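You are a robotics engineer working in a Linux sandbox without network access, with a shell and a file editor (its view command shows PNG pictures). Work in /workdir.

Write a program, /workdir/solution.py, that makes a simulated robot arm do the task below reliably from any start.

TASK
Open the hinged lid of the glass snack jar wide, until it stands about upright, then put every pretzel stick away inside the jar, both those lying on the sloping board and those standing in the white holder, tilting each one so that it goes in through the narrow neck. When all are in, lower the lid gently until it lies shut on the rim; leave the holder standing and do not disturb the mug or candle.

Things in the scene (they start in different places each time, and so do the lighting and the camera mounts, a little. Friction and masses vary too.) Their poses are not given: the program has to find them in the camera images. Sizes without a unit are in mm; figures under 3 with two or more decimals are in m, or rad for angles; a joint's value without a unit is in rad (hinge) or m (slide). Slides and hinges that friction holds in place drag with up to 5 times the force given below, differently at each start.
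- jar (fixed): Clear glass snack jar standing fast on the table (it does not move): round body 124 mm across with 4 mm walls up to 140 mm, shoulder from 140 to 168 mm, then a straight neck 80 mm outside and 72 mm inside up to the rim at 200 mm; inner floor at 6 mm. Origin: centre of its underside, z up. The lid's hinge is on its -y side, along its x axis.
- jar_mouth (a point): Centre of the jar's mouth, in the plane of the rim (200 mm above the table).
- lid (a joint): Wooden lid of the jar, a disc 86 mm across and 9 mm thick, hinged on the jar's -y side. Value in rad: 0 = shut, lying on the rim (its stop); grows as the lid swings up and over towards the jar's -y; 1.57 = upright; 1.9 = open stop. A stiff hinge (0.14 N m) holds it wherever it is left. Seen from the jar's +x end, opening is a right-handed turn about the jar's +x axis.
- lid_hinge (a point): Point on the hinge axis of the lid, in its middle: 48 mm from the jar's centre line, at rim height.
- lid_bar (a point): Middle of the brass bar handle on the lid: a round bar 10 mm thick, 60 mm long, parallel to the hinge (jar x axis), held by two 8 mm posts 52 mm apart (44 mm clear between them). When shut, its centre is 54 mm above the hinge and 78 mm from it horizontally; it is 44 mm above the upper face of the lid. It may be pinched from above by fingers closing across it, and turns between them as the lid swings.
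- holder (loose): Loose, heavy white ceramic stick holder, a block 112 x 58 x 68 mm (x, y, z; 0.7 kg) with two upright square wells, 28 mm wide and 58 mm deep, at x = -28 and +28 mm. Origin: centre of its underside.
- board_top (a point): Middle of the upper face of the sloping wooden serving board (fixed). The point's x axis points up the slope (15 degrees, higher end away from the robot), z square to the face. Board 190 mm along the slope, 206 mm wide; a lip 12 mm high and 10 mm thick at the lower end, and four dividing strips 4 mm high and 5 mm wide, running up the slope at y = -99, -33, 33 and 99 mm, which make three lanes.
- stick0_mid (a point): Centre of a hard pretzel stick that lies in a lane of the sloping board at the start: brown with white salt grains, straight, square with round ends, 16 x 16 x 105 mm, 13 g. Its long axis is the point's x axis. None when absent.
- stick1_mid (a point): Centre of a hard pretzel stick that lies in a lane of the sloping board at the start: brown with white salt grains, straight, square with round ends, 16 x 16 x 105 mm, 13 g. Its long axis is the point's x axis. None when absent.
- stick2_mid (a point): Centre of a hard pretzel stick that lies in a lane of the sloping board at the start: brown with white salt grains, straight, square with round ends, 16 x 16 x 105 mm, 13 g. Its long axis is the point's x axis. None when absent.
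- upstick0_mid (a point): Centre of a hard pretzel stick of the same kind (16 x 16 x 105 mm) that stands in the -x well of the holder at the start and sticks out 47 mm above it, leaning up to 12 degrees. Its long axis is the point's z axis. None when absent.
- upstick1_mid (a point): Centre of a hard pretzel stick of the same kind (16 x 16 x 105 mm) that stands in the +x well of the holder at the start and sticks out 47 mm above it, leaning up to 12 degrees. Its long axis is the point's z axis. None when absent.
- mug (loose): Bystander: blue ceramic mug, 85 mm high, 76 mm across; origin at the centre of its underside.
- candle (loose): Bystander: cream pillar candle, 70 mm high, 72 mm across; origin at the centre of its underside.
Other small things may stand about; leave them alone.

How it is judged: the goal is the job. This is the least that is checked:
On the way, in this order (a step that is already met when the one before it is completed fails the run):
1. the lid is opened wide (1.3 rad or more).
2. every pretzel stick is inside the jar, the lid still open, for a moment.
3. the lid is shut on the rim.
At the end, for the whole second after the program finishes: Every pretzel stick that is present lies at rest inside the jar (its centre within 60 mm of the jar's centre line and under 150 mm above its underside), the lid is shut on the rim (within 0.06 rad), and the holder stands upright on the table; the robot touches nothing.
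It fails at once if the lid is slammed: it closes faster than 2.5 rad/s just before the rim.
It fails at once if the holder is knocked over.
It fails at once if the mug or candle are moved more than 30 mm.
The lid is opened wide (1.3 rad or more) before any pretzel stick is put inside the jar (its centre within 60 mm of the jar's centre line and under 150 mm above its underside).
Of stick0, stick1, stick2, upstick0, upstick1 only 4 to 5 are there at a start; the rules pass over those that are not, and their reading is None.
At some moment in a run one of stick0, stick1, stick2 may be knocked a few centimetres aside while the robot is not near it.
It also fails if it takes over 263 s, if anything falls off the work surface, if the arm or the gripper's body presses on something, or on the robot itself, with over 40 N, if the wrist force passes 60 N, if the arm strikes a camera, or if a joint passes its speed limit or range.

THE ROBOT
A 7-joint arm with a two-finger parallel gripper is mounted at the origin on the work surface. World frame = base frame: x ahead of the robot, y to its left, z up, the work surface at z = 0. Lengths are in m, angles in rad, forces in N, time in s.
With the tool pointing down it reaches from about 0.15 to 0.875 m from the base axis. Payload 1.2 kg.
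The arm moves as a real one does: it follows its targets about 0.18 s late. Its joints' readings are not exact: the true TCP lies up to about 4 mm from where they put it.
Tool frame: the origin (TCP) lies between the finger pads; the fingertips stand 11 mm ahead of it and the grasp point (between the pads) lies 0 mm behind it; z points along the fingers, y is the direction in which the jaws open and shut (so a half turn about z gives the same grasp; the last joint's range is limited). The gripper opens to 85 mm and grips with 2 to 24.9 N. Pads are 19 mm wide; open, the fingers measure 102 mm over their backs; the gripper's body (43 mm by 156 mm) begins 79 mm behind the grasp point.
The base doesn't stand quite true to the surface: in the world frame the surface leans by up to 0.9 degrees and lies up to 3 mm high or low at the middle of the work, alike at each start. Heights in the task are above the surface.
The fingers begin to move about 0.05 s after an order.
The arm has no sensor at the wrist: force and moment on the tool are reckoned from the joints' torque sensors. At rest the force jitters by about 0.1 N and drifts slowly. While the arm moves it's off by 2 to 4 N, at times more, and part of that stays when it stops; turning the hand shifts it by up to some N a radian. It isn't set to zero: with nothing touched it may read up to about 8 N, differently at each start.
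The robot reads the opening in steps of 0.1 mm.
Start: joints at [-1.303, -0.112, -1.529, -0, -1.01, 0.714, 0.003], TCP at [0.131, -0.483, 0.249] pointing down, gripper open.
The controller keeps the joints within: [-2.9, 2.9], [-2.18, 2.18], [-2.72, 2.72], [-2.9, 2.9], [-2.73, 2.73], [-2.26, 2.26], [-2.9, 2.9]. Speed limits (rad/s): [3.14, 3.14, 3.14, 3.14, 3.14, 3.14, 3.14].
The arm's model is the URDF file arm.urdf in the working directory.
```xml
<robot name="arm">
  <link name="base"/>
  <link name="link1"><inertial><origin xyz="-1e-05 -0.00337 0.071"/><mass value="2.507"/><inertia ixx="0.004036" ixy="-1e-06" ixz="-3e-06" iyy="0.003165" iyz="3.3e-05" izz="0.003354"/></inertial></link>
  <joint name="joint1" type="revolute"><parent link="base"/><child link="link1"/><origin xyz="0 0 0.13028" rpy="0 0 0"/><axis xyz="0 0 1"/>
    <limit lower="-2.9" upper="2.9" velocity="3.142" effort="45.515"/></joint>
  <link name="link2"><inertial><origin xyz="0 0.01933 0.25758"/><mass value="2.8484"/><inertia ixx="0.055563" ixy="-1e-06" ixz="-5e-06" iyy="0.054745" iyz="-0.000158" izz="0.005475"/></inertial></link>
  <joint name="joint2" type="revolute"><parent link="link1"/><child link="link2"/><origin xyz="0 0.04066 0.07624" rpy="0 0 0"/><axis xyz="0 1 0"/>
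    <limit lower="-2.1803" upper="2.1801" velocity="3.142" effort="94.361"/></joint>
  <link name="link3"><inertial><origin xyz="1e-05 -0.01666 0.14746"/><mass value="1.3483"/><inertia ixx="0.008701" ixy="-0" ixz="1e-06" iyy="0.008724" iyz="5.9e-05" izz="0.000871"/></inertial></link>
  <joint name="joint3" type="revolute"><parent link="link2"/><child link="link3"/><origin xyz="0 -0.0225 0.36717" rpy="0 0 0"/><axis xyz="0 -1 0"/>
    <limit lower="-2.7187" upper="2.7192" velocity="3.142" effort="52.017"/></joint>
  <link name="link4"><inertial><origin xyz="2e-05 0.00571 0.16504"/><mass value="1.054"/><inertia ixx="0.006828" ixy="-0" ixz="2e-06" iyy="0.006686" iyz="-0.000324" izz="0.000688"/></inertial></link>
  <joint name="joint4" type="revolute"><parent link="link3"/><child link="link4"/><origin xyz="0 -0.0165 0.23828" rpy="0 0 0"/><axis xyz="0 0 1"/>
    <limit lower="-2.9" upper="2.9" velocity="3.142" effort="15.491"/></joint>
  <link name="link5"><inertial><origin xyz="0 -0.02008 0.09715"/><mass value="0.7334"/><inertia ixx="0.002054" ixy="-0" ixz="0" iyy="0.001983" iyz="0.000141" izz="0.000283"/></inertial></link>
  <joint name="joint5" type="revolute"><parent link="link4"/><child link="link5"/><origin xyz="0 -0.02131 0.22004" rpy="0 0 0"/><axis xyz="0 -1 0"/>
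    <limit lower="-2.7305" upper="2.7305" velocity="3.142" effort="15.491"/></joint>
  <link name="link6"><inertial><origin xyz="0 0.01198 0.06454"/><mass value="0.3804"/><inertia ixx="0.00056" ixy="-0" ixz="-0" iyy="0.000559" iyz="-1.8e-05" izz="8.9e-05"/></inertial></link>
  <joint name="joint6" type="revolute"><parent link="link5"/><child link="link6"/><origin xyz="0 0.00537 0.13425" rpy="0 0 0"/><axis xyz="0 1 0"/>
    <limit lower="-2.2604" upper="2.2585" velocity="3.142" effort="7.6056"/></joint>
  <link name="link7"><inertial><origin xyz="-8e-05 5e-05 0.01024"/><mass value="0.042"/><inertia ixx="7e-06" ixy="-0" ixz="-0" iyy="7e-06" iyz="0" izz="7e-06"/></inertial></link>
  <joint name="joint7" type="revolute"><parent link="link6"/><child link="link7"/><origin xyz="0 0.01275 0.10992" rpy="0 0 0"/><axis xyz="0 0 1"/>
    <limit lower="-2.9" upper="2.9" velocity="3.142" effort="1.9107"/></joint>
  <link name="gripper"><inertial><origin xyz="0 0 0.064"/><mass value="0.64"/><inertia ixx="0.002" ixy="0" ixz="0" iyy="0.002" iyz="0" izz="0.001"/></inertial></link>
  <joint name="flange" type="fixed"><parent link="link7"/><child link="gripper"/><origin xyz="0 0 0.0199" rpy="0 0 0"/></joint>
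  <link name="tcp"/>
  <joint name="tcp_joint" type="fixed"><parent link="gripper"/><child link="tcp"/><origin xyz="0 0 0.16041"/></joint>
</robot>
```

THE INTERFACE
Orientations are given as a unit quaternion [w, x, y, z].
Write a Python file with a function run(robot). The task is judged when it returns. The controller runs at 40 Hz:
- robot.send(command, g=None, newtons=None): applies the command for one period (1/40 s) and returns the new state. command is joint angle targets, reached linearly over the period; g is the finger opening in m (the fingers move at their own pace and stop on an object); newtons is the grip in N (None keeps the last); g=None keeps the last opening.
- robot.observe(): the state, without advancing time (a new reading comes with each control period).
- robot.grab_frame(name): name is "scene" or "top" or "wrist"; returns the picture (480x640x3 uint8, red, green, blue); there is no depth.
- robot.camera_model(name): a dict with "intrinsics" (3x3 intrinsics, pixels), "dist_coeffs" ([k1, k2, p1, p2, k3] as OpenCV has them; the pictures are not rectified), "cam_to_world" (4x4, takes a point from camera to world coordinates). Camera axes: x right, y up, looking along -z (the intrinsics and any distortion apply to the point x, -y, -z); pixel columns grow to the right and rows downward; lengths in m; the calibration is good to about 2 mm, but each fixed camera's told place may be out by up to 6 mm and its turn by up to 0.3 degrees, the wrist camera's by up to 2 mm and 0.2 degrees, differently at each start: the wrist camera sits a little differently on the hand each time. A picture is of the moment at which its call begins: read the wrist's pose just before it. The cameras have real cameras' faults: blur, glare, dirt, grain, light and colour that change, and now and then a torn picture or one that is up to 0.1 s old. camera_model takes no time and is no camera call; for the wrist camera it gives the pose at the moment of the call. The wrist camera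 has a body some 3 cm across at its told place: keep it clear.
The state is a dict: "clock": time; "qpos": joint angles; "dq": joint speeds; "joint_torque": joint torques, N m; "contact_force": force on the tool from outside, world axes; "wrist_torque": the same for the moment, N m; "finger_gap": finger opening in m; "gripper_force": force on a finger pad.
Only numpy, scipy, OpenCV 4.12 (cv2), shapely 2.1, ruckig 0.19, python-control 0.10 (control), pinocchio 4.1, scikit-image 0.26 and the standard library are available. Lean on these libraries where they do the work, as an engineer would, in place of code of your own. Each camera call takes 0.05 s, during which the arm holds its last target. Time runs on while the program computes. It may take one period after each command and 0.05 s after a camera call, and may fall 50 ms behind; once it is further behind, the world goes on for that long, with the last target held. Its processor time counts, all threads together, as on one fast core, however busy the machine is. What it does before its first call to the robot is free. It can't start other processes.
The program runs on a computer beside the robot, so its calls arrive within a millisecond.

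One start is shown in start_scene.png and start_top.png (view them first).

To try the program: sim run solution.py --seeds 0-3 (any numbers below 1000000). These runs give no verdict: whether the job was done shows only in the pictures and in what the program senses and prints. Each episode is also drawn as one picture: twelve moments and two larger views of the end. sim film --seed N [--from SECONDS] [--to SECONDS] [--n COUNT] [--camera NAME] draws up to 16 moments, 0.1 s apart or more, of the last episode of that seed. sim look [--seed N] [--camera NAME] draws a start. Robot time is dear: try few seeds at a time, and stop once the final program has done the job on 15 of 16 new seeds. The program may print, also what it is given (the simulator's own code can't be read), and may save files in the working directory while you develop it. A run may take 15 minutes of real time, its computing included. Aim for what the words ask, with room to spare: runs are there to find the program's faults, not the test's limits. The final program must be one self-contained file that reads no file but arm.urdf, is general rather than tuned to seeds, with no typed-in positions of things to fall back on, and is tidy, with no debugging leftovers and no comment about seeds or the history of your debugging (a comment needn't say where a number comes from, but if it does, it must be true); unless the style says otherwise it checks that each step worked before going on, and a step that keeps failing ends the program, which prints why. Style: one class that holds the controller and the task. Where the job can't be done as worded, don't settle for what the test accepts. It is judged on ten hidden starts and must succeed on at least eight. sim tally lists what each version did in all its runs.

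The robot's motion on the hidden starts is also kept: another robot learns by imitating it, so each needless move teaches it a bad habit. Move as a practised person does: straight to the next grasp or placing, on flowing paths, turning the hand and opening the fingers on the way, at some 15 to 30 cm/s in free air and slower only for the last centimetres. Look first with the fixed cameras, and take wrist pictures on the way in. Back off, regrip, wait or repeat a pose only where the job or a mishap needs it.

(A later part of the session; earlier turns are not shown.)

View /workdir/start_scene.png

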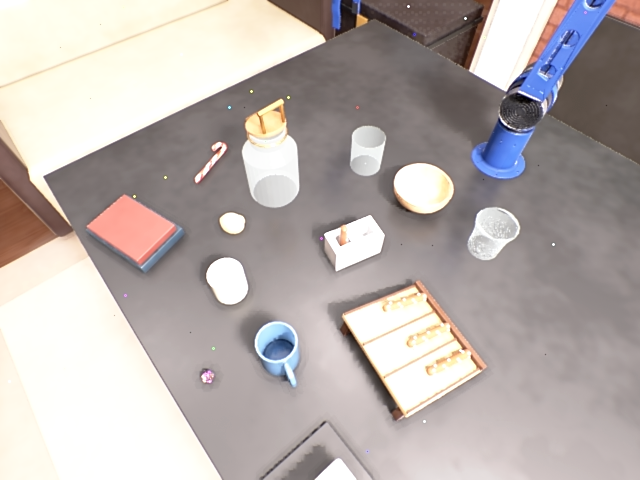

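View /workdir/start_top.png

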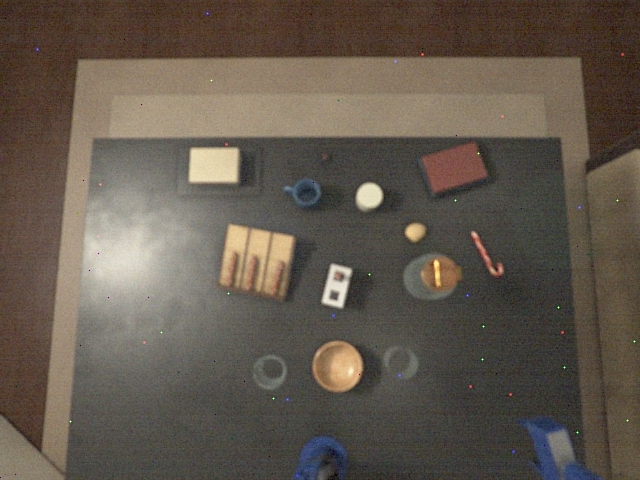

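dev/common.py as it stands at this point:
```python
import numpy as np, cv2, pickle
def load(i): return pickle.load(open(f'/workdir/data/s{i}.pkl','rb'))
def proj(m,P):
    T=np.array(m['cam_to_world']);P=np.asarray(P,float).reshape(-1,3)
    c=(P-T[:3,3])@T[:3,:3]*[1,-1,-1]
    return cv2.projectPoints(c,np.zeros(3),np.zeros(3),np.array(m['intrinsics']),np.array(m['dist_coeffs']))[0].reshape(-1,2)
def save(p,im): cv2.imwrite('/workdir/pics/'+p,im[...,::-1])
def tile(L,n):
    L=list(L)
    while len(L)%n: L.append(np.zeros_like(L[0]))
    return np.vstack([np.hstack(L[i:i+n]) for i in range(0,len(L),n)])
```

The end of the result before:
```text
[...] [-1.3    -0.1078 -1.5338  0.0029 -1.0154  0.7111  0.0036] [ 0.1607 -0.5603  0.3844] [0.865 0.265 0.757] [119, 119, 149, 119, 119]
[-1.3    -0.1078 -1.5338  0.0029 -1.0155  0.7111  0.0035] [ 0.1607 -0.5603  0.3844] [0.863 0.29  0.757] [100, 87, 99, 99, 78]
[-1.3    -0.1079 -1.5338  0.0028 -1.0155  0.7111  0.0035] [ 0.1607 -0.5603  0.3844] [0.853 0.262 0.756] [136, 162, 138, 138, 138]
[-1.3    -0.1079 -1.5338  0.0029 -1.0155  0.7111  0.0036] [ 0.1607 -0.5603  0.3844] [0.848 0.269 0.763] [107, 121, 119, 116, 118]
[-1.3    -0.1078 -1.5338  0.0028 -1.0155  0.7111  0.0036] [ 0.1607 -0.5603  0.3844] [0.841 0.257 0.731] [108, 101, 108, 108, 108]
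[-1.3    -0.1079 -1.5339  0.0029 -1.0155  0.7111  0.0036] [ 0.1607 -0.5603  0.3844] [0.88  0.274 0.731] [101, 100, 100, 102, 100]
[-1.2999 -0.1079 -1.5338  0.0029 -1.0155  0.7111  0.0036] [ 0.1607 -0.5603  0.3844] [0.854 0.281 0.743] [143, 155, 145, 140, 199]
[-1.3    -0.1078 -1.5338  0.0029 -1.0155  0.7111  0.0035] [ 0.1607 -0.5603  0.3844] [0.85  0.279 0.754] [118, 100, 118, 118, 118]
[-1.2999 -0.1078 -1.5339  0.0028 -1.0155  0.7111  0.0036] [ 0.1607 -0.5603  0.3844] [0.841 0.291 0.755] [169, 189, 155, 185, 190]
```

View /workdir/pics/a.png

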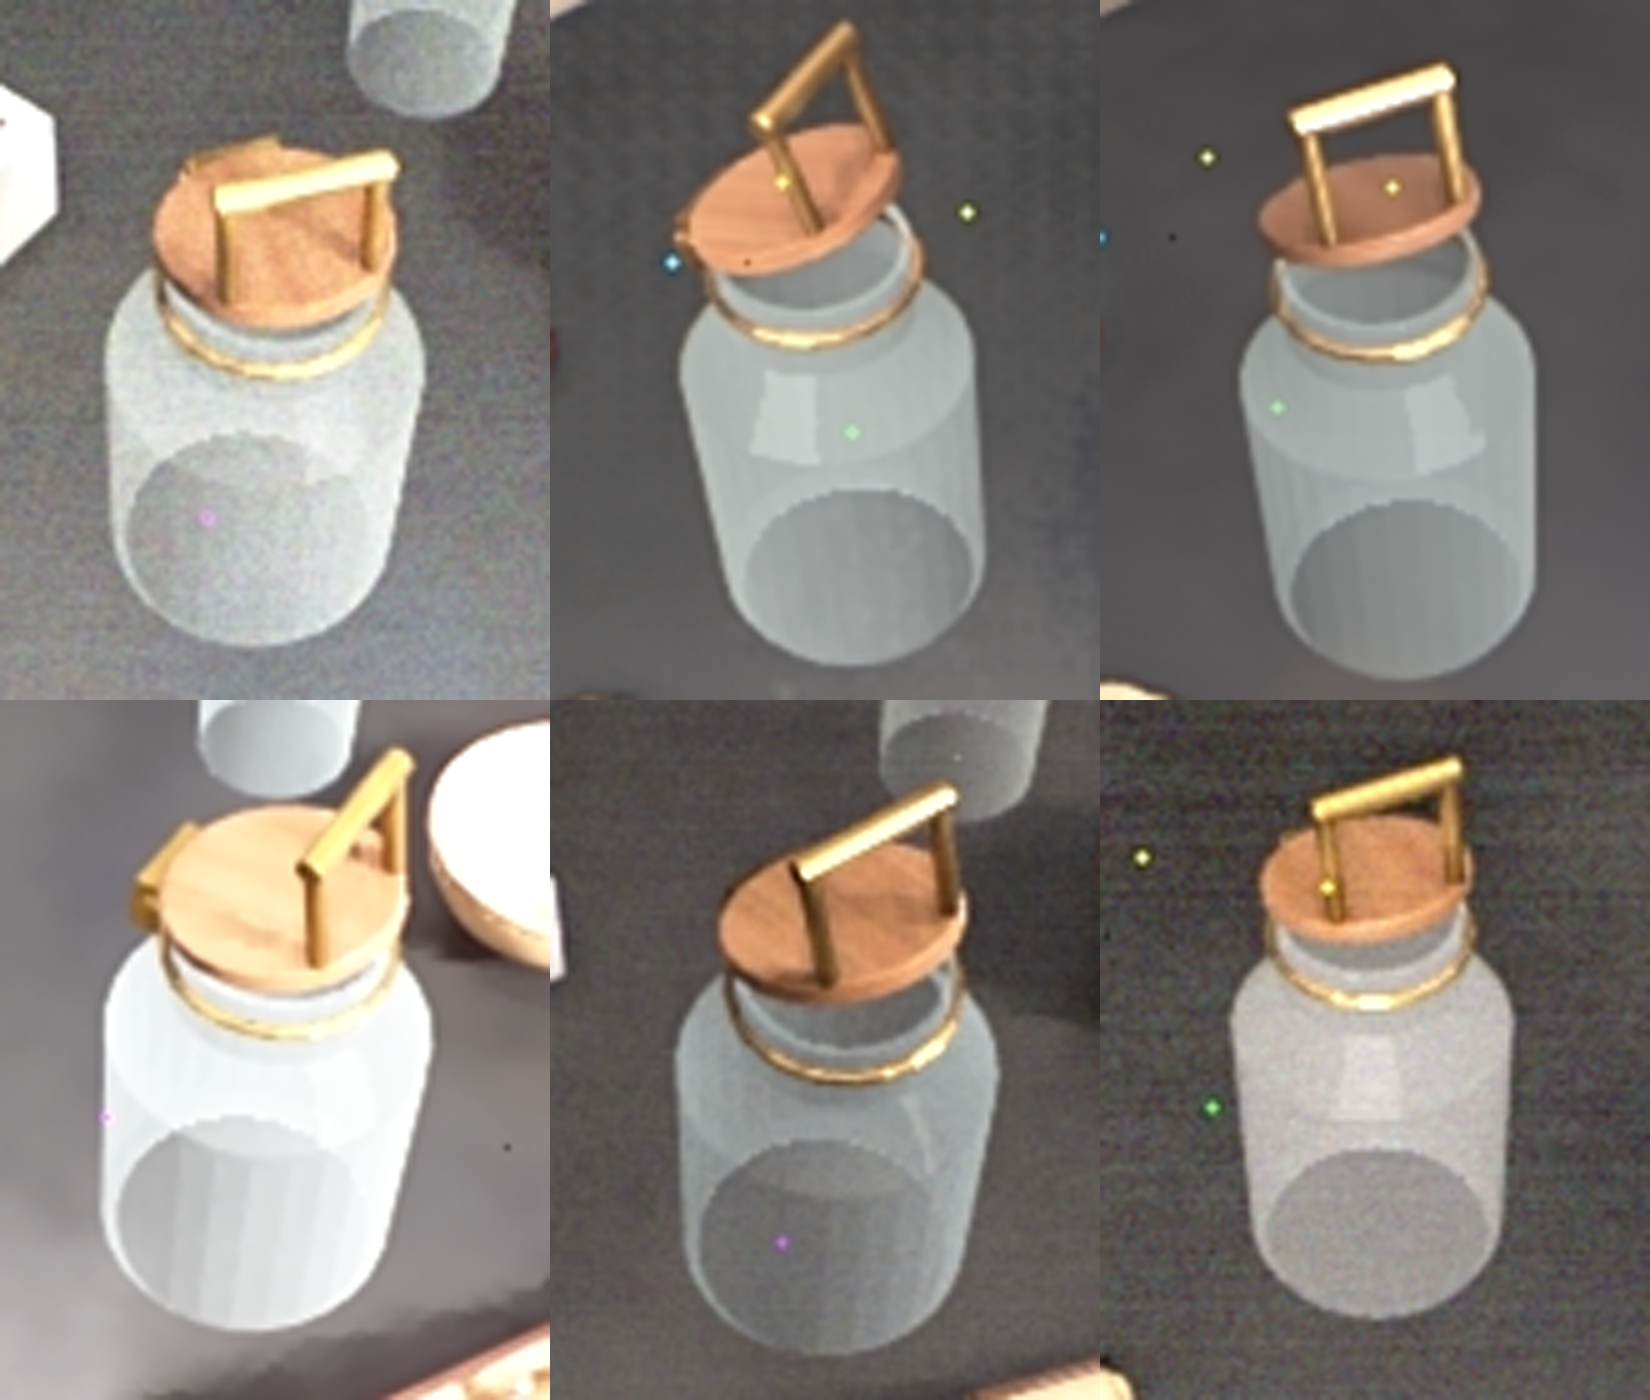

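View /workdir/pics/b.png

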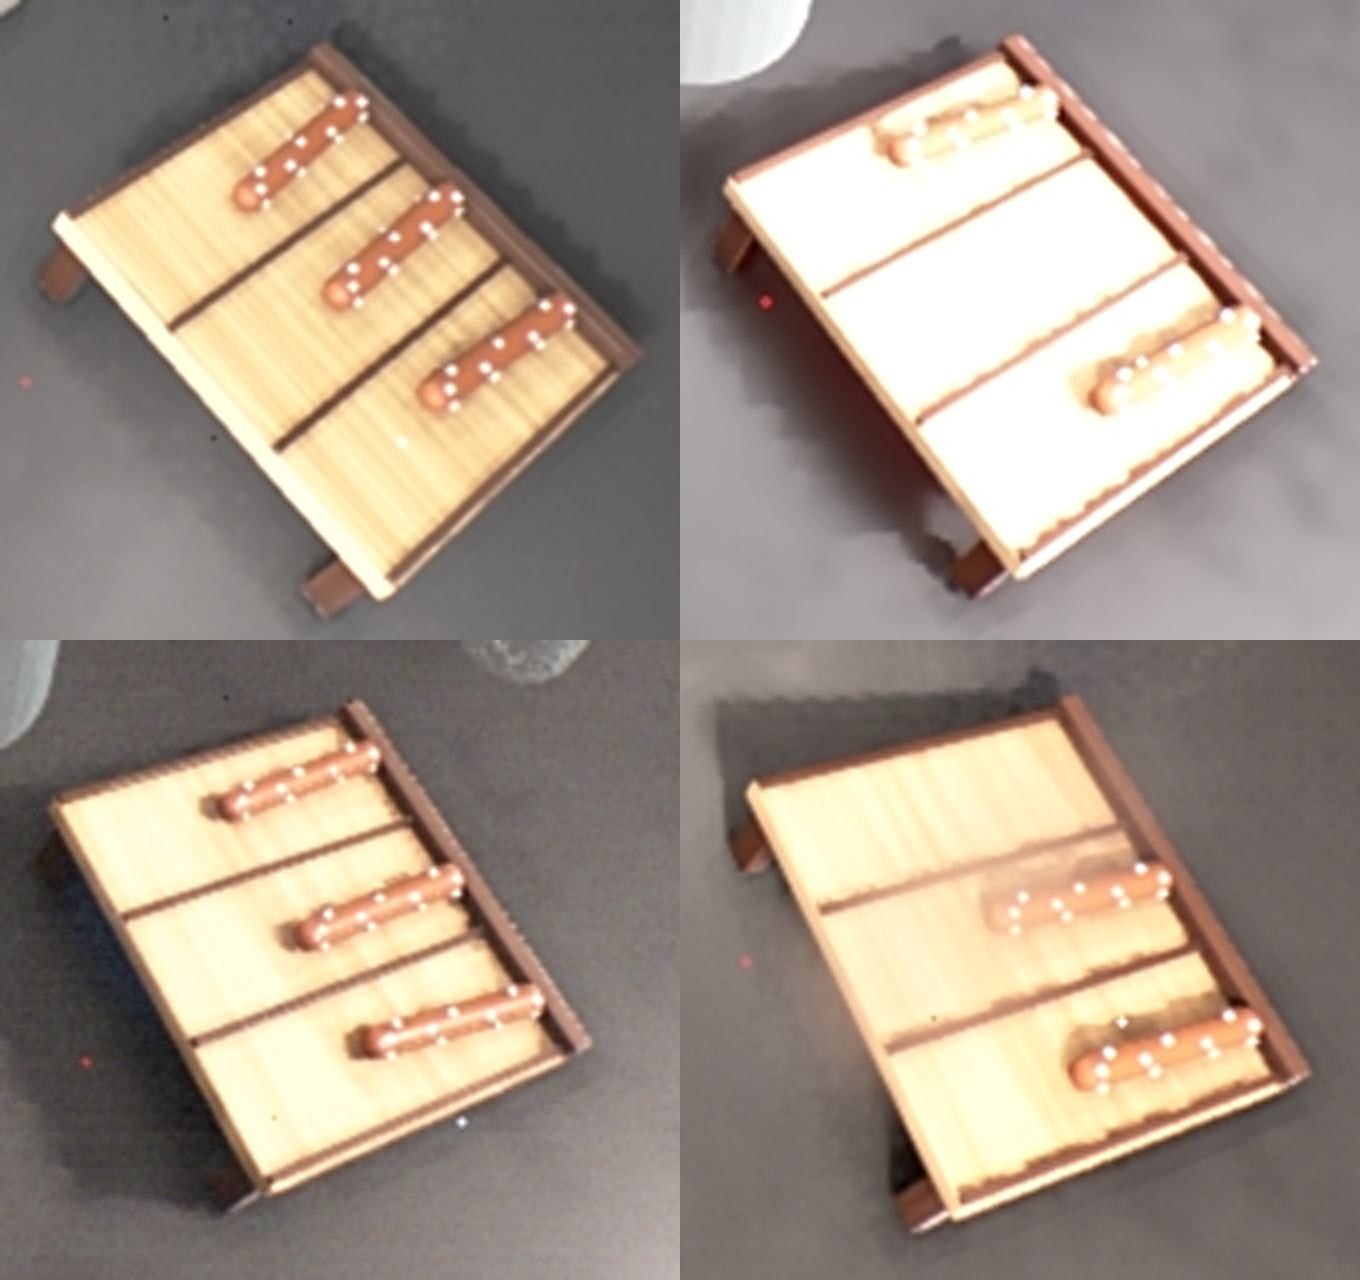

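```bash
cd /workdir/dev; cat > vis.py <<'E'
from types import SimpleNamespace

import cv2
import numpy as np
from scipy.spatial.transform import Rotation

cv2.setNumThreads(1)

EX, EY, EZ = np.eye(3)

# Shapes of the things, in m and rad.
JAR_R, JAR_SHOULDER, JAR_RIM = 0.062, 0.140, 0.200
HINGE = np.array([0.0, -0.048, JAR_RIM])        # in the jar's frame
BAR = np.array([0.0, 0.078, 0.054])             # in the lid's frame, origin on the hinge
LID_R, LID_FACE = 0.043, 0.010
HOLDER = np.array([0.112, 0.058, 0.068])
WELLS_X, WELL_HALF, WELL_FLOOR = (-0.028, 0.028), 0.014, 0.010
SLOPE = np.radians(15)
BOARD_HALF = np.array([0.095, 0.103])
STRIPS_Y = (-0.099, -0.033, 0.033, 0.099)
STICK_LEN, STICK_R = 0.105, 0.008

# What an edge looks like from its inside: weights on red, green and blue. ANY takes either sign.
BRIGHT, WARM, ANY = np.full(3, 0.58), np.array([1.0, -0.3, -0.7]), np.zeros(3)


# ---------------------------------------------------------------- geometry

def unit(v):
    return v / (np.linalg.norm(v, axis=-1, keepdims=True) + 1e-12)


def rot_x(a):
    c, s = np.cos(a), np.sin(a)
    return np.array([[1, 0, 0], [0, c, -s], [0, s, c]])


def rot_y(a):
    c, s = np.cos(a), np.sin(a)
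    return np.array([[c, 0, s], [0, 1, 0], [-s, 0, c]])


def rot_z(a):
    c, s = np.cos(a), np.sin(a)
    return np.array([[c, -s, 0], [s, c, 0], [0, 0, 1]])


def upright_frame(p):
    """Rotation and origin of a thing with the pose (x, y, z, yaw, ...)."""
    return rot_z(p[3]), p[:3]


def lid_frame(jar):
    """Frame of the lid for the jar pose (x, y, z, yaw, lid angle)."""
    R = rot_z(jar[3])
    return R @ rot_x(jar[4]), jar[:3] + R @ HINGE


def board_frame(board):
    return rot_z(board[3]) @ rot_y(-SLOPE), board[:3]


def place(frame, points):
    return np.asarray(points) @ frame[0].T + frame[1]


def local(frame, points):
    return (np.asarray(points) - frame[1]) @ frame[0]


# ---------------------------------------------------------------- pictures

def make_view(picture, model):
    pose = np.array(model["cam_to_world"], float)
    picture = cv2.medianBlur(picture, 3).astype(np.float32)
    return SimpleNamespace(image=cv2.GaussianBlur(picture, (0, 0), 0.7), K=np.array(model["intrinsics"]),
                           dist=np.array(model["dist_coeffs"]), R=pose[:3, :3] * [1, -1, -1], eye=pose[:3, 3])


def project(view, points):
    c = (points - view.eye) @ view.R
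    z = np.maximum(c[..., 2], 1e-3)
    x, y = c[..., 0] / z, c[..., 1] / z
    k1, k2, p1, p2, k3 = view.dist
    r2 = np.minimum(x * x + y * y, 1.5)
    radial = 1 + r2 * (k1 + r2 * (k2 + r2 * k3))
    u = x * radial + 2 * p1 * x * y + p2 * (r2 + 2 * x * x)
    v = y * radial + 2 * p2 * x * y + p1 * (r2 + 2 * y * y)
    return np.stack([view.K[0, 0] * u + view.K[0, 2], view.K[1, 1] * v + view.K[1, 2]], -1)


def sample(view, pixels):
    """Colours at a two-dimensional array of pixel positions."""
    return cv2.remap(view.image, pixels.astype(np.float32), None, cv2.INTER_LINEAR, borderMode=cv2.BORDER_REPLICATE)


def in_picture(view, pixels):
    h, w = view.image.shape[:2]
    return (pixels[..., 0] > 3) & (pixels[..., 0] < w - 4) & (pixels[..., 1] > 3) & (pixels[..., 1] < h - 4)


def plane_grid(xs, ys, z):
    gx, gy = np.meshgrid(xs, ys, indexing="ij")
    return np.stack([gx, gy, np.full_like(gx, z)], -1)


# ---------------------------------------------------------------- edge models
# A set of edge points is an array with one row per point: place, tangent, outward direction, look.

def edge_rows(points, tangent, outward, look):
    rows = np.empty((len(points), 4, 3))
    rows[:, 0], rows[:, 1], rows[:, 2], rows[:, 3] = points, tangent, outward, look
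    return rows


def line(a, b, outward, look, n):
    a, b = np.asarray(a, float), np.asarray(b, float)
    return edge_rows(a + (np.arange(n)[:, None] + 0.5) / n * (b - a), unit(b - a), outward, look)


def circle(centre, radius, look, n):
    a = np.arange(n) * 2 * np.pi / n
    out = np.stack([np.cos(a), np.sin(a), 0 * a], -1)
    return edge_rows(centre + radius * out, out @ rot_z(np.pi / 2).T, out, look)


def faces(rows, eye):
    return np.einsum("ij,ij->i", rows[:, 2], eye - rows[:, 0]) > 0


def rod(a, b, radius, eye, look, n):
    """The two outline edges of a round rod."""
    a, b = np.asarray(a, float), np.asarray(b, float)
    axis = unit(b - a)
    to_eye = eye - a - axis * (axis @ (eye - a))
    cos = radius / np.linalg.norm(to_eye)
    if cos >= 1:
        return np.empty((0, 4, 3))
    to_eye = unit(to_eye)
    side = np.cross(axis, to_eye) * np.sqrt(1 - cos * cos)
    return np.concatenate([line(a + radius * o, b + radius * o, o, look, n)
                           for o in (cos * to_eye + side, cos * to_eye - side)])


def rectangle(centre, half, look, n):
    corners = centre + np.array([[1, 1, 0], [-1, 1, 0], [-1, -1, 0], [1, -1, 0]]) * [half[0], half[1], 0]
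    return np.concatenate([line(corners[i], corners[(i + 1) % 4], out, look, n)
                           for i, out in enumerate((EY, -EX, -EY, EX))])


def behind_lid(points, eye):
    """Which points, in the lid's frame, the lid's disc hides from the eye."""
    t = (LID_FACE / 2 - points[:, 2]) / (eye[2] - points[:, 2] + 1e-9)
    hit = points + t[:, None] * (eye - points)
    return (t > 0) & (t < 1) & (np.hypot(hit[:, 0], hit[:, 1] + HINGE[1]) < LID_R + 0.003)


def body_edges(jar, eye):
    frame = upright_frame(jar)
    near = local(frame, eye)
    foot, shoulder = circle(0 * EZ, JAR_R, BRIGHT, 40), circle(JAR_SHOULDER * EZ, JAR_R, BRIGHT, 40)
    rows = np.concatenate([foot[faces(foot, near)], shoulder[~faces(shoulder, near)],
                           rod(0 * EZ, JAR_SHOULDER * EZ, JAR_R, near, BRIGHT, 10),
                           circle(0.006 * EZ, JAR_R - 0.004, -BRIGHT, 24)])
    lid = lid_frame(jar)
    return [(upright_frame, rows[~behind_lid(local(lid, place(frame, rows[:, 0])), local(lid, eye))])]


def lid_edges(jar, eye):
    eye = local(lid_frame(jar), eye)
    heights = (LID_FACE, LID_FACE - 0.009)[::1 if eye[2] > 0 else -1]
    near, far = (circle([0, -HINGE[1], z], LID_R, WARM, 40) for z in heights)
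    disc = np.concatenate([near[~faces(near, eye)], far[faces(far, eye)]])
    handle = [rod(BAR - 0.03 * EX, BAR + 0.03 * EX, 0.005, eye, ANY, 12)]
    handle += [rod([x, BAR[1], LID_FACE + 0.002], [x, BAR[1], BAR[2] - 0.006], 0.004, eye, ANY, 5) for x in (-0.026, 0.026)]
    handle = np.concatenate(handle)
    return [(lid_frame, np.concatenate([disc[disc[:, 0, 1] > 0.013], handle[~behind_lid(handle[:, 0], eye)]]))]


def jar_edges(jar, eye):
    return body_edges(jar, eye) + lid_edges(jar, eye)


def holder_edges(holder, eye):
    eye = local(upright_frame(holder), eye)
    half = HOLDER / 2
    top, foot = rectangle(HOLDER[2] * EZ, half, BRIGHT, 10), rectangle(0 * EZ, half, BRIGHT, 10)
    foot[:, 2] -= EZ
    rows = [top[~faces(top, eye)], foot[faces(top, eye)]]
    top[:, 2] += EZ
    for sx in (-1, 1):
        for sy in (-1, 1):
            if (sx * eye[0] > half[0]) != (sy * eye[1] > half[1]):
                corner = np.array([sx * half[0], sy * half[1], 0])
                rows.append(line(corner, corner + HOLDER[2] * EZ, unit(np.array([sx, sy, 0.0])), BRIGHT, 4))
    rows += [rectangle(np.array([x, 0, HOLDER[2]]), (WELL_HALF, WELL_HALF), -BRIGHT, 3) for x in WELLS_X]
    return [(upright_frame, np.concatenate(rows))]


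def board_edges(board, eye):
    eye = local(board_frame(board), eye)
    low, high = -BOARD_HALF[0] + 0.010, BOARD_HALF[0]
    rows = []
    for y in STRIPS_Y:
        for side in (-1, 1):
            if side * y < 0.05:
                edge_y = y + side * 0.0025
                z = 0.0 if side * (eye[1] - edge_y) > 0 else 0.004
                rows.append(line([low + 0.01, edge_y, z], [high - 0.01, edge_y, z], side * EY, -BRIGHT, 12))
    lip_z = 0.0 if eye[0] > low else 0.012
    rows.append(line([low, -0.095, lip_z], [low, 0.095, lip_z], EX, -BRIGHT, 24))
    end_z = -0.010 if eye[0] > high else 0.0
    rows.append(line([high, -0.095, end_z], [high, 0.095, end_z], EX, BRIGHT, 24))
    return [(board_frame, np.concatenate(rows))]


# ---------------------------------------------------------------- edge fitting

def edges_in_view(view, parts, pose):
    """Pixel positions, outward pixel normals and looks of a model's edge points."""
    points = np.concatenate([place(frame(pose), rows[:, 0]) for frame, rows in parts])
    tangent, outward = (np.concatenate([rows[:, k] @ frame(pose)[0].T for frame, rows in parts]) for k in (1, 2))
    pixels, along, out = project(view, np.stack([points, points + 1e-3 * tangent, points + 1e-3 * outward]))
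    normal = unit((along - pixels)[:, ::-1] * [1, -1])
    normal *= np.where(np.sum(normal * (out - pixels), -1) < 0, -1, 1)[:, None]
    return points, pixels, normal, np.concatenate([rows[:, 3] for _, rows in parts])


def edge_strength(step, look):
    """Strength of the colour steps (inside less outside), shaped (point, trial, colour)."""
    signed = np.maximum(np.einsum("ijk,ik->ij", step, look), 0)
    return np.where(look.any(1)[:, None], signed, 0.7 * np.sqrt(np.einsum("ijk,ijk->ij", step, step)))


def edge_support(view, model, pose, shifts=np.zeros((1, 3)), reach=1.5):
    """How well (0 to 1) the picture bears out the model's edges, for each shift of the model."""
    points, _, normal, look = edges_in_view(view, model(pose, view.eye), pose)
    pixels = project(view, points[:, None] + shifts)
    step = sample(view, pixels - reach * normal[:, None]) - sample(view, pixels + reach * normal[:, None])
    strength = edge_strength(step, look)
    return np.mean(strength / (strength + 20), 0)


def fit_edges(view, model, prior, sigma, windows, start=None):
    """Moves a model onto the picture's edges. Returns its pose and the share of edge points that agree."""
    pose = np.array(prior if start is None else start, float)
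    agree = 0.0
    for window in windows:
        parts = model(pose, view.eye)
        _, pixels, normal, look = edges_in_view(view, parts, pose)
        seen = in_picture(view, pixels)
        if seen.sum() < 10:
            return pose, 0.0
        offsets = np.arange(-window - 2, window + 3.0)
        profile = sample(view, pixels[:, None] + offsets[:, None] * normal[:, None])
        strength = edge_strength(profile[:, :-2] - profile[:, 2:], look)
        offsets = offsets[2:-2]
        best = np.argmax(strength[:, 1:-1] * np.exp(-0.5 * (offsets / window) ** 2), 1)
        before, peak, after = (strength[np.arange(len(best)), best + k] for k in range(3))
        found = offsets[best] + np.clip(0.5 * (after - before) / np.maximum(2 * peak - before - after, 1e-3), -1, 1)
        weight = seen * peak ** 2 / (peak ** 2 + 12.0 ** 2)
        nudged = [np.concatenate([place(frame(pose + d), rows[:, 0]) for frame, rows in parts])
                  for d in 1e-4 * np.eye(len(pose))]
        J = np.einsum("kij,ij->ik", project(view, np.array(nudged)) - pixels, normal) / 1e-4
        stiffness = np.diag(1 / np.square(sigma))
        move = np.zeros(len(pose))
        for scale in (0.6 * window, 0.4 * window, 0.25 * window, 0.25 * window):
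            w = weight / (1 + ((found - J @ move) / max(scale, 0.7)) ** 2) ** 2
            move = np.linalg.solve((J.T * w) @ J + stiffness, (J.T * w) @ found + stiffness @ (prior - pose))
        pose += move
        agree = np.sum(weight * (np.abs(found - J @ move) < 1.5)) / seen.sum()
    return pose, agree


# ---------------------------------------------------------------- first look

CELL = 0.005
SEARCH_X, SEARCH_Y = np.arange(0.15, 0.90, CELL), np.arange(-0.60, 0.60, CELL)


def template_peaks(view, z, look, shape, size, yaws, count):
    """Best places (x, y, z, yaw) for a flat pattern shape(x, y) at the height z."""
    plan = sample(view, project(view, plane_grid(SEARCH_X, SEARCH_Y, z))) @ look.astype(np.float32)
    n = int(size / CELL)
    patch = plane_grid(*[np.arange(-n, n + 1) * CELL] * 2, 0.0)
    scores = []
    for yaw in yaws:
        turned = patch @ rot_z(yaw)
        pattern = cv2.GaussianBlur(shape(turned[..., 0], turned[..., 1]).astype(np.float32), (0, 0), 1)
        scores.append(cv2.matchTemplate(plan, pattern, cv2.TM_CCOEFF_NORMED)
                      * np.sqrt(np.abs(cv2.matchTemplate(plan, pattern - pattern.mean(), cv2.TM_CCORR))))
    score, turn = np.max(scores, 0), np.argmax(scores, 0)
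    peaks = []
    for _ in range(count):
        i, j = np.unravel_index(np.argmax(score), score.shape)
        peaks.append(np.array([SEARCH_X[i + n], SEARCH_Y[j + n], z, yaws[turn[i, j]]]))
        score[max(i - 12, 0):i + 13, max(j - 12, 0):j + 13] = -np.inf
    return peaks


def best_shift(view, model, pose, span, step, reach=1.5):
    """The pose, shifted in x and y by up to span, that the picture supports best, and that support."""
    shifts = plane_grid(*[np.arange(-span, span + step / 2, step)] * 2, 0.0).reshape(-1, 3)
    support = edge_support(view, model, pose, shifts, reach)
    pose = pose.copy()
    pose[:3] += shifts[np.argmax(support)]
    return pose, support.max()


def settle_candidates(views, model, candidates, sigma, span):
    """Fits each candidate in each view. Returns the per-view poses and support of the best one."""
    results = []
    for candidate in candidates:
        poses = [best_shift(v, model, candidate, span, 0.004)[0] for v in views]
        poses = [fit_edges(v, model, p, sigma, (4, 3, 2))[0] for v, p in zip(views, poses)]
        results.append((poses, np.mean([edge_support(v, model, p)[0] for v, p in zip(views, poses)])))
    return max(results, key=lambda r: r[1])


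def find_holder(scene, top):
    def shape(x, y):
        wells = (np.abs(np.abs(x) - WELLS_X[1]) < WELL_HALF) & (np.abs(y) < WELL_HALF)
        return (np.abs(x) < HOLDER[0] / 2) * (np.abs(y) < HOLDER[1] / 2) * (1 - 0.6 * wells)
    peaks = template_peaks(top, HOLDER[2], BRIGHT, shape, 0.075, np.arange(-8, 8) * np.pi / 16, 4)
    poses, support = settle_candidates((scene, top), holder_edges, [p - [0, 0, HOLDER[2], 0] for p in peaks],
                                       [0.02, 0.02, 1e-4, 0.2], 0.020)
    return poses, support


def find_board(scene, top):
    def shape(x, y):
        strips = np.abs(np.abs(y) - STRIPS_Y[2]) < 0.004
        return (np.abs(x - 0.005) < 0.088) * (np.abs(y) < 0.098) * (1 - 0.5 * strips)
    peaks = template_peaks(top, 0.05, BRIGHT, shape, 0.135, np.arange(-8, 9) * 0.09, 2)
    poses, support = settle_candidates((scene, top), board_edges, peaks, [0.02, 0.02, 0.01, 0.2], 0.024)
    return poses, support


def find_jar(scene, top):
    peaks = template_peaks(top, JAR_RIM + 0.02, WARM, lambda x, y: np.hypot(x, y) < LID_R, 0.06, [0.0], 6)
    poses, support = settle_candidates((scene, top), body_edges, [np.array([p[0], p[1], 0, 0, 0.2]) for p in peaks],
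                                       [0.02, 0.02, 1e-4, 1e-3, 1e-3], 0.028)
    trials = [(yaw, angle) for yaw in np.arange(-0.9, 0.91, 0.12) for angle in np.arange(0, 0.95, 0.1)]
    score = [sum(edge_support(v, lid_edges, np.r_[p[:3], t], reach=2.0)[0] for v, p in zip((scene, top), poses)) for t in trials]
    fits = []
    for k in np.argsort(score)[-4:]:
        pose = fit_edges(scene, jar_edges, np.r_[poses[0][:3], trials[k]], [0.01, 0.01, 0.003, 0.2, 0.2], (3, 3, 2, 2))[0]
        fits.append((edge_support(scene, lid_edges, pose)[0], pose))
    s2, pose = max(fits, key=lambda f: f[0])
    return [pose, np.r_[poses[1][:3], pose[3:]]], (support, s2)
E
cat > t1.py <<'E'
from common import *
from vis import *
import time
np.set_printoptions(precision=3,suppress=True,linewidth=200)
def draw(im,v,model,p,k,col=(0,255,0)):
    _,px,n,_=edges_in_view(v,model(p,v.eye),p)
    for q in px: cv2.circle(im,tuple(int(round(c)) for c in (q+.5)*k-.5),1,col,-1)
if __name__=='__main__':
  A=[]
  for i in range(12):
    d=load(i)
    V=[make_view(np.median(d[n][:3],0).astype(np.uint8),d[n+'_m']) for n in('scene','top')]
    im=cv2.resize(d['scene'][0],None,fx=2,fy=2)
    for f,m in((find_jar,jar_edges),(find_holder,holder_edges),(find_board,board_edges)):
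        t=time.process_time();ps,s=f(*V);print(i,f.__name__,ps[0],ps[1]-ps[0],np.round(s,2),round(time.process_time()-t,2))
        draw(im,V[0],m,ps[0],2)
    A.append(im[80:860,440:1080])
  save('a.png',tile(A[:6],3));save('b.png',tile(A[6:],3))
E
OMP_NUM_THREADS=1 python t1.py
```

View /workdir/pics/a.png

```text
0 find_jar [ 0.535 -0.053 -0.    -0.413  0.152] [0.013 0.006 0.    0.    0.   ] [0.61 0.7 ] 0.36
0 find_holder [ 0.552 -0.273  0.     0.221] [ 0.012  0.006 -0.    -0.008] 0.84 0.11
0 find_board [0.568 0.236 0.049 0.211] [0.008 0.    0.007 0.005] 0.77 0.05
1 find_jar [ 0.511 -0.287 -0.002  0.387  0.301] [-0.003  0.012  0.002  0.     0.   ] [0.56 0.67] 0.69
1 find_holder [ 0.534 -0.021 -0.    -0.092] [-0.006  0.007  0.    -0.02 ] 0.87 0.14
1 find_board [ 0.502  0.236  0.042 -0.102] [-0.007  0.005  0.018  0.002] 0.8 0.09
2 find_jar [ 0.5   -0.046 -0.    -0.382  0.149] [0.013 0.001 0.    0.    0.   ] [0.59 0.69] 0.78
2 find_holder [ 0.539 -0.268  0.    -0.435] [ 0.009 -0.007 -0.    -0.006] 0.85 0.14
2 find_board [ 0.549  0.227  0.042 -0.042] [ 0.007 -0.006  0.02   0.001] 0.78 0.1
3 find_jar [ 0.485 -0.29   0.     0.075  0.281] [ 0.005 -0.001 -0.     0.     0.   ] [0.59 0.74] 0.4
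3 find_holder [ 0.488 -0.049  0.    -0.342] [ 0.    -0.002 -0.     0.013] 0.87 0.11
3 find_board [ 0.508  0.214  0.045 -0.042] [-0.002 -0.008  0.018 -0.003] 0.82 0.07
4 find_jar [ 0.567 -0.043 -0.    -0.328  0.147] [0.003 0.004 0.    0.    0.   ] [0.6  0.71] 0.36
4 find_holder [ 0.534 -0.29   0.    -0.338] [ 0.002  0.002 -0.    -0.003] 0.84 0.07
4 find_board [ 0.538  0.244  0.048 -0.041] [-0.    -0.003  0.001 -0.006] 0.73 0.04
5 find_jar [ 0.481 -0.296 -0.001 -0.174  0.168] [0.002 0.01  0.001 0.    0.   ] [0.59 0.68] 0.58
5 find_holder [ 0.559 -0.029  0.    -0.461] [ 0.003  0.004 -0.     0.077] 0.8 0.06
5 find_board [ 0.578  0.228  0.045 -0.037] [-0.002 -0.001  0.013 -0.008] 0.8 0.04
6 find_jar [ 0.532 -0.048  0.    -0.135  0.279] [-0.     0.001 -0.     0.     0.   ] [0.61 0.71] 0.32
6 find_holder [ 0.58  -0.28   0.    -0.173] [-0.001 -0.002  0.     0.018] 0.85 0.08
6 find_board [ 0.509  0.195  0.043 -0.293] [-0.002 -0.001 -0.003  0.007] 0.76 0.05
7 find_jar [ 0.5   -0.274 -0.    -0.179  0.299] [0.01  0.002 0.    0.    0.   ] [0.57 0.72] 0.33
7 find_holder [ 0.537 -0.023 -0.     0.32 ] [ 0.005 -0.001  0.     0.017] 0.87 0.07
7 find_board [ 0.524  0.21   0.038 -0.15 ] [ 0.008 -0.006  0.012  0.006] 0.77 0.05
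8 find_jar [ 0.513 -0.024 -0.001  0.237  0.096] [-0.001  0.002  0.001  0.     0.   ] [0.63 0.62] 0.56
8 find_holder [ 0.568 -0.29   0.    -0.137] [ 0.     0.    -0.     0.013] 0.83 0.11
8 find_board [ 0.541  0.204  0.044 -0.193] [-0.005 -0.003  0.008  0.007] 0.8 0.08
9 find_jar [ 0.545 -0.271 -0.002  0.204  0.338] [0.014 0.005 0.002 0.    0.   ] [0.6  0.71] 0.53
9 find_holder [ 0.563 -0.046  0.     0.414] [ 0.012  0.    -0.     0.066] 0.83 0.06
9 find_board [ 0.529  0.223  0.044 -0.298] [ 0.009 -0.004  0.018 -0.004] 0.77 0.04
10 find_jar [ 0.572 -0.052 -0.001 -0.268  0.009] [0.003 0.001 0.001 0.    0.   ] [0.61 0.7 ] 0.28
10 find_holder [ 0.53  -0.294  0.     0.33 ] [ 0.001 -0.002 -0.    -0.001] 0.83 0.06
10 find_board [0.576 0.243 0.045 0.043] [-0.002 -0.006  0.013 -0.007] 0.79 0.07
11 find_jar [ 0.485 -0.047 -0.    -0.387  0.12 ] [0.    0.007 0.    0.    0.   ] [0.58 0.7 ] 0.54
11 find_holder [ 0.491 -0.271  0.    -0.374] [-0.     0.001 -0.    -0.001] 0.81 0.12
11 find_board [0.545 0.209 0.045 0.1  ] [-0.006 -0.002  0.018  0.001] 0.75 0.06
```

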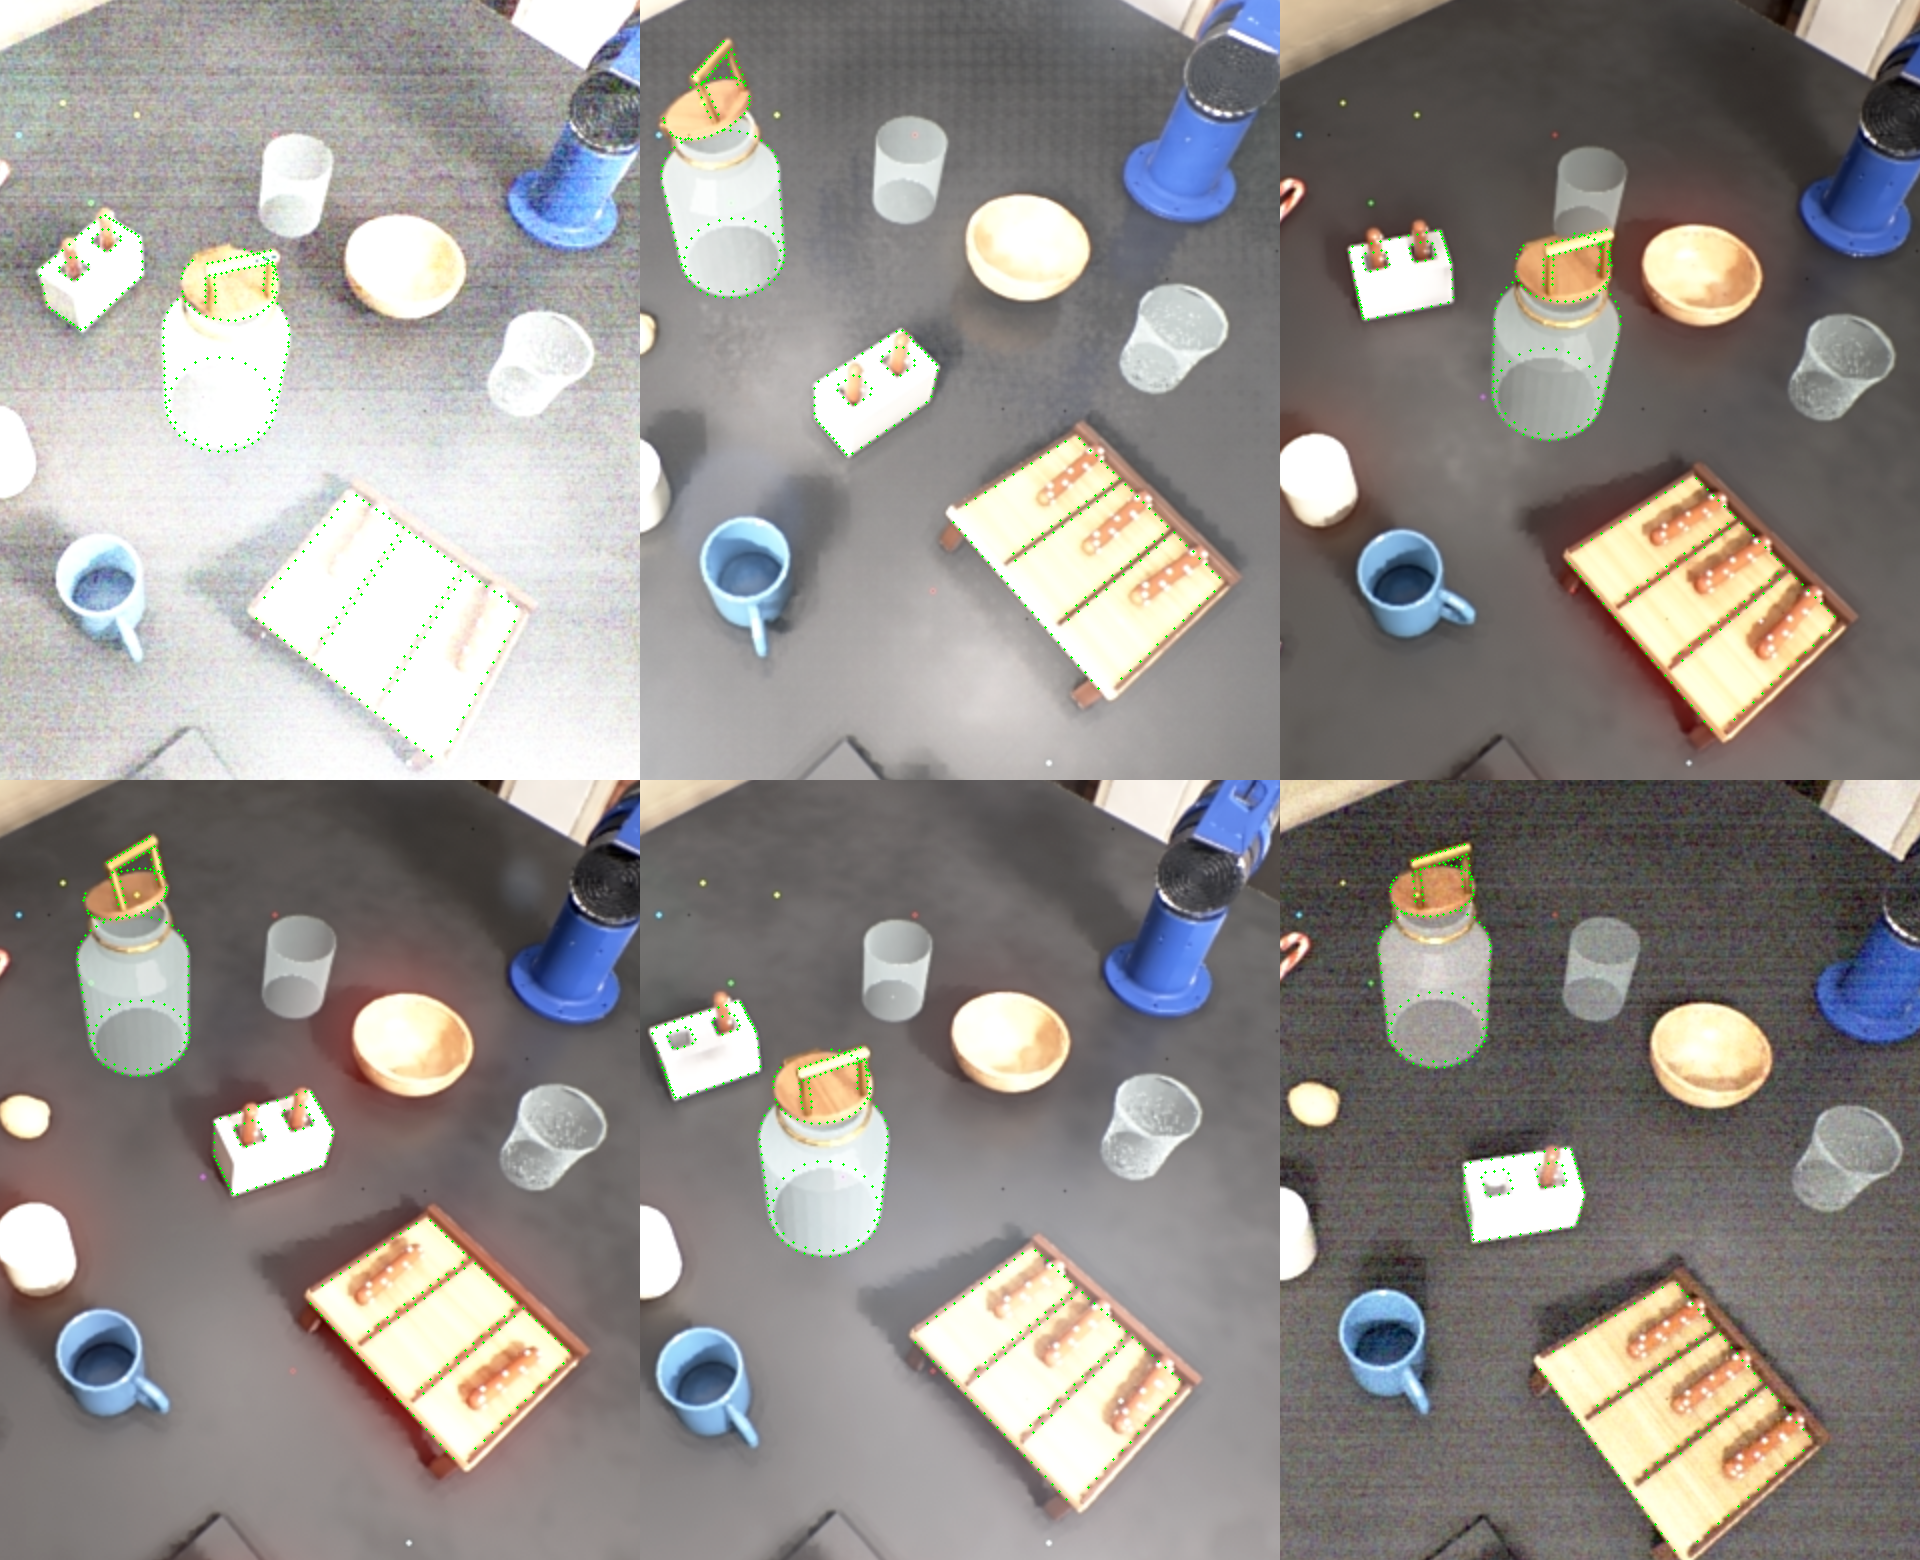

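```bash
cd /workdir/dev; cat > mot.py <<'E'

# ---------------------------------------------------------------- paths

def hand(heading, lean=0.0):
    """Tool orientation: camera towards the heading, fingers down and leaning that way by lean."""
    return rot_z(heading) @ rot_y(-lean) @ DOWN


def waypoint(point, R, speed=FREE_SPEED, blend=0.0):
    """A pose, the speed on the way to it, and how far from it the corner may be rounded off."""
    return SimpleNamespace(point=np.asarray(point, float), R=R, speed=speed, blend=blend)


def plan_path(point, R, waypoints):
    """Positions and orientations, one per control period, of a flowing move through the waypoints."""
    points = np.array([point] + [w.point for w in waypoints])
    turns = Rotation.from_matrix([R] + [w.R for w in waypoints]).as_quat()
    for i in range(1, len(turns)):
        turns[i] *= np.copysign(1, turns[i] @ turns[i - 1])
    knots = np.c_[points, turns, [waypoints[0].speed] + [w.speed for w in waypoints]]
    lengths = np.linalg.norm(np.diff(points, axis=0), axis=1) + 1e-9
    u = np.linspace(0, 1, 12)[:, None]
    dense, leave = [], knots[0]
    for i, w in enumerate(waypoints, 1):
        enter = knots[i].copy()
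        after = knots[i].copy()
        if i < len(waypoints):
            enter += (knots[i - 1] - knots[i]) * min(w.blend / lengths[i - 1], 0.5 if i > 1 else 1.0)
            after += (knots[i + 1] - knots[i]) * min(w.blend / lengths[i], 0.5 if i < len(waypoints) - 1 else 1.0)
            after[7] = knots[i + 1, 7]
        enter[7] = w.speed
        dense += [leave + u * (enter - leave), (1 - u) ** 2 * enter + 2 * u * (1 - u) * knots[i] + u ** 2 * after]
        leave = after
    dense = np.concatenate(dense)
    dense[:, 3:7] = unit(dense[:, 3:7])
    step = np.diff(dense, axis=0)
    duration = np.maximum(np.linalg.norm(step[:, :3], axis=1) / dense[1:, 7],
                          2 * np.linalg.norm(step[:, 3:7], axis=1) / TURN_SPEED)
    times = np.r_[0, np.cumsum(duration + 1e-9)]
    ticks = np.arange(-SMOOTHING + 1, np.ceil(times[-1] / DT) + SMOOTHING) * DT
    window = np.hanning(SMOOTHING + 2)[1:-1]
    path = np.stack([np.convolve(np.interp(ticks, times, column), window / window.sum(), "valid")
                     for column in dense[:, :7].T], -1)[1:]
    return path[:, :3], Rotation.from_quat(path[:, 3:]).as_matrix()
E
cat > probe1_main.py <<'E'
import pickle, hashlib, pinocchio as pin
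class A:
    def __init__(s,robot):
        s.r=robot;s.m=pin.buildModelFromUrdf('arm.urdf');s.d=s.m.createData();s.f=s.m.getFrameId('tcp')
        s.st=robot.observe();s.q=np.array(s.st['qpos']);s.p,s.R=s.fk(s.q);s.log=[];s.pics=[]
    def fk(s,q):
        pin.framesForwardKinematics(s.m,s.d,q);T=s.d.oMf[s.f];return T.translation.copy(),T.rotation.copy()
    def ik(s,q,p,R):
        q=q.copy()
        for k in range(3):
            pp,RR=s.fk(q);J=pin.computeFrameJacobian(s.m,s.d,q,s.f,pin.LOCAL_WORLD_ALIGNED)
            Ji=J.T@np.linalg.inv(J@J.T+1e-5*np.eye(6))
            rest=np.zeros(7);rest[4:6]=-(q[4]+q[5])*0.03*(k==0)
            q+=rest+Ji@(np.r_[p-pp,pin.log3(R@RR.T)]-J@rest)
        return q
    def send(s,g=None):
        s.st=s.r.send(s.q,g);s.log.append((s.q.copy(),s.st))
    def go(s,w,g=None,tag=None,at=()):
        P,Rs=plan_path(s.p,s.R,w);at=list(at)
        for p,R in zip(P,Rs):
            s.q=s.ik(s.q,p,R);s.p,s.R=p,R;s.send(g)
            if at and np.linalg.norm(p-P[-1])<at[0]: at.pop(0);s.pic(tag)
        for _ in range(16): s.send()
        if tag: s.pic(tag);s.pic(tag)
    def pic(s,tag):
        st=s.r.observe();m=s.r.camera_model('wrist');s.pics.append((tag,st,m,s.r.grab_frame('wrist')))
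def run(robot):
    a=A(robot);d={}
    for n in ('scene','top'):
        d[n+'_m']=robot.camera_model(n);d[n]=[robot.grab_frame(n) for _ in range(3)]
    V=[make_view(np.median(d[n],0).astype(np.uint8),d[n+'_m']) for n in('scene','top')]
    jar=find_jar(*V)[0][0];hol=find_holder(*V)[0][0];b=find_board(*V)[0][0]
    print(a.R, jar,hol,b)
    bar=place(lid_frame(jar),BAR)
    R=hand(jar[3]);at=(.12,.09,.06,.03)
    a.go([waypoint(bar+.12*EZ,R,blend=.08),waypoint(bar+.04*EZ,R,.15)],.04,'jar',at)
    R=hand(hol[3]);p=hol[:3]+.1*EZ
    a.go([waypoint(bar+.12*EZ,R,blend=.06),waypoint(p+.28*EZ,R,blend=.08),waypoint(p+.05*EZ,R,.15)],.04,'holder',at)
    R=hand(b[3],-.45);p2=place(board_frame(b),[-.01,0,.02])
    a.go([waypoint(p+.28*EZ,hand(hol[3]),blend=.08),waypoint(p2+.30*EZ,R,blend=.08),waypoint(p2-.15*R[:,2],R,blend=.05),waypoint(p2-.05*R[:,2],R,.15)],.04,'board',at)
    d.update(log=a.log,pics=a.pics,jar=jar,holder=hol,board=b)
    k=hashlib.md5(np.array(d['top_m']['cam_to_world']).tobytes()).hexdigest()[:6]
    pickle.dump(d,open(f'data/w_{k}.pkl','wb'));print(k)
E
python - <<'E'
import pinocchio as pin, numpy as np
from common import *
m=pin.buildModelFromUrdf('../arm.urdf');d=m.createData();s=load(0)
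pin.framesForwardKinematics(m,d,s['st']['qpos']);T=d.oMf[m.getFrameId('tcp')];print(T)
print(np.round(np.linalg.inv(T.homogeneous)@s['wrist_m']['cam_to_world'],4))
E
```

```text
  R =
   -0.264411      0.96441 -0.000147467
    0.964349     0.264396    0.0112137
   0.0108536   0.00282281    -0.999937
  p =  0.132672 -0.479325  0.244846

[[ 9.000e-04 -9.516e-01 -3.075e-01 -8.400e-02]
 [-1.000e+00 -7.000e-04 -8.000e-04  6.000e-03]
 [ 6.000e-04  3.075e-01 -9.516e-01 -1.404e-01]
 [ 0.000e+00  0.000e+00  0.000e+00  1.000e+00]]
```

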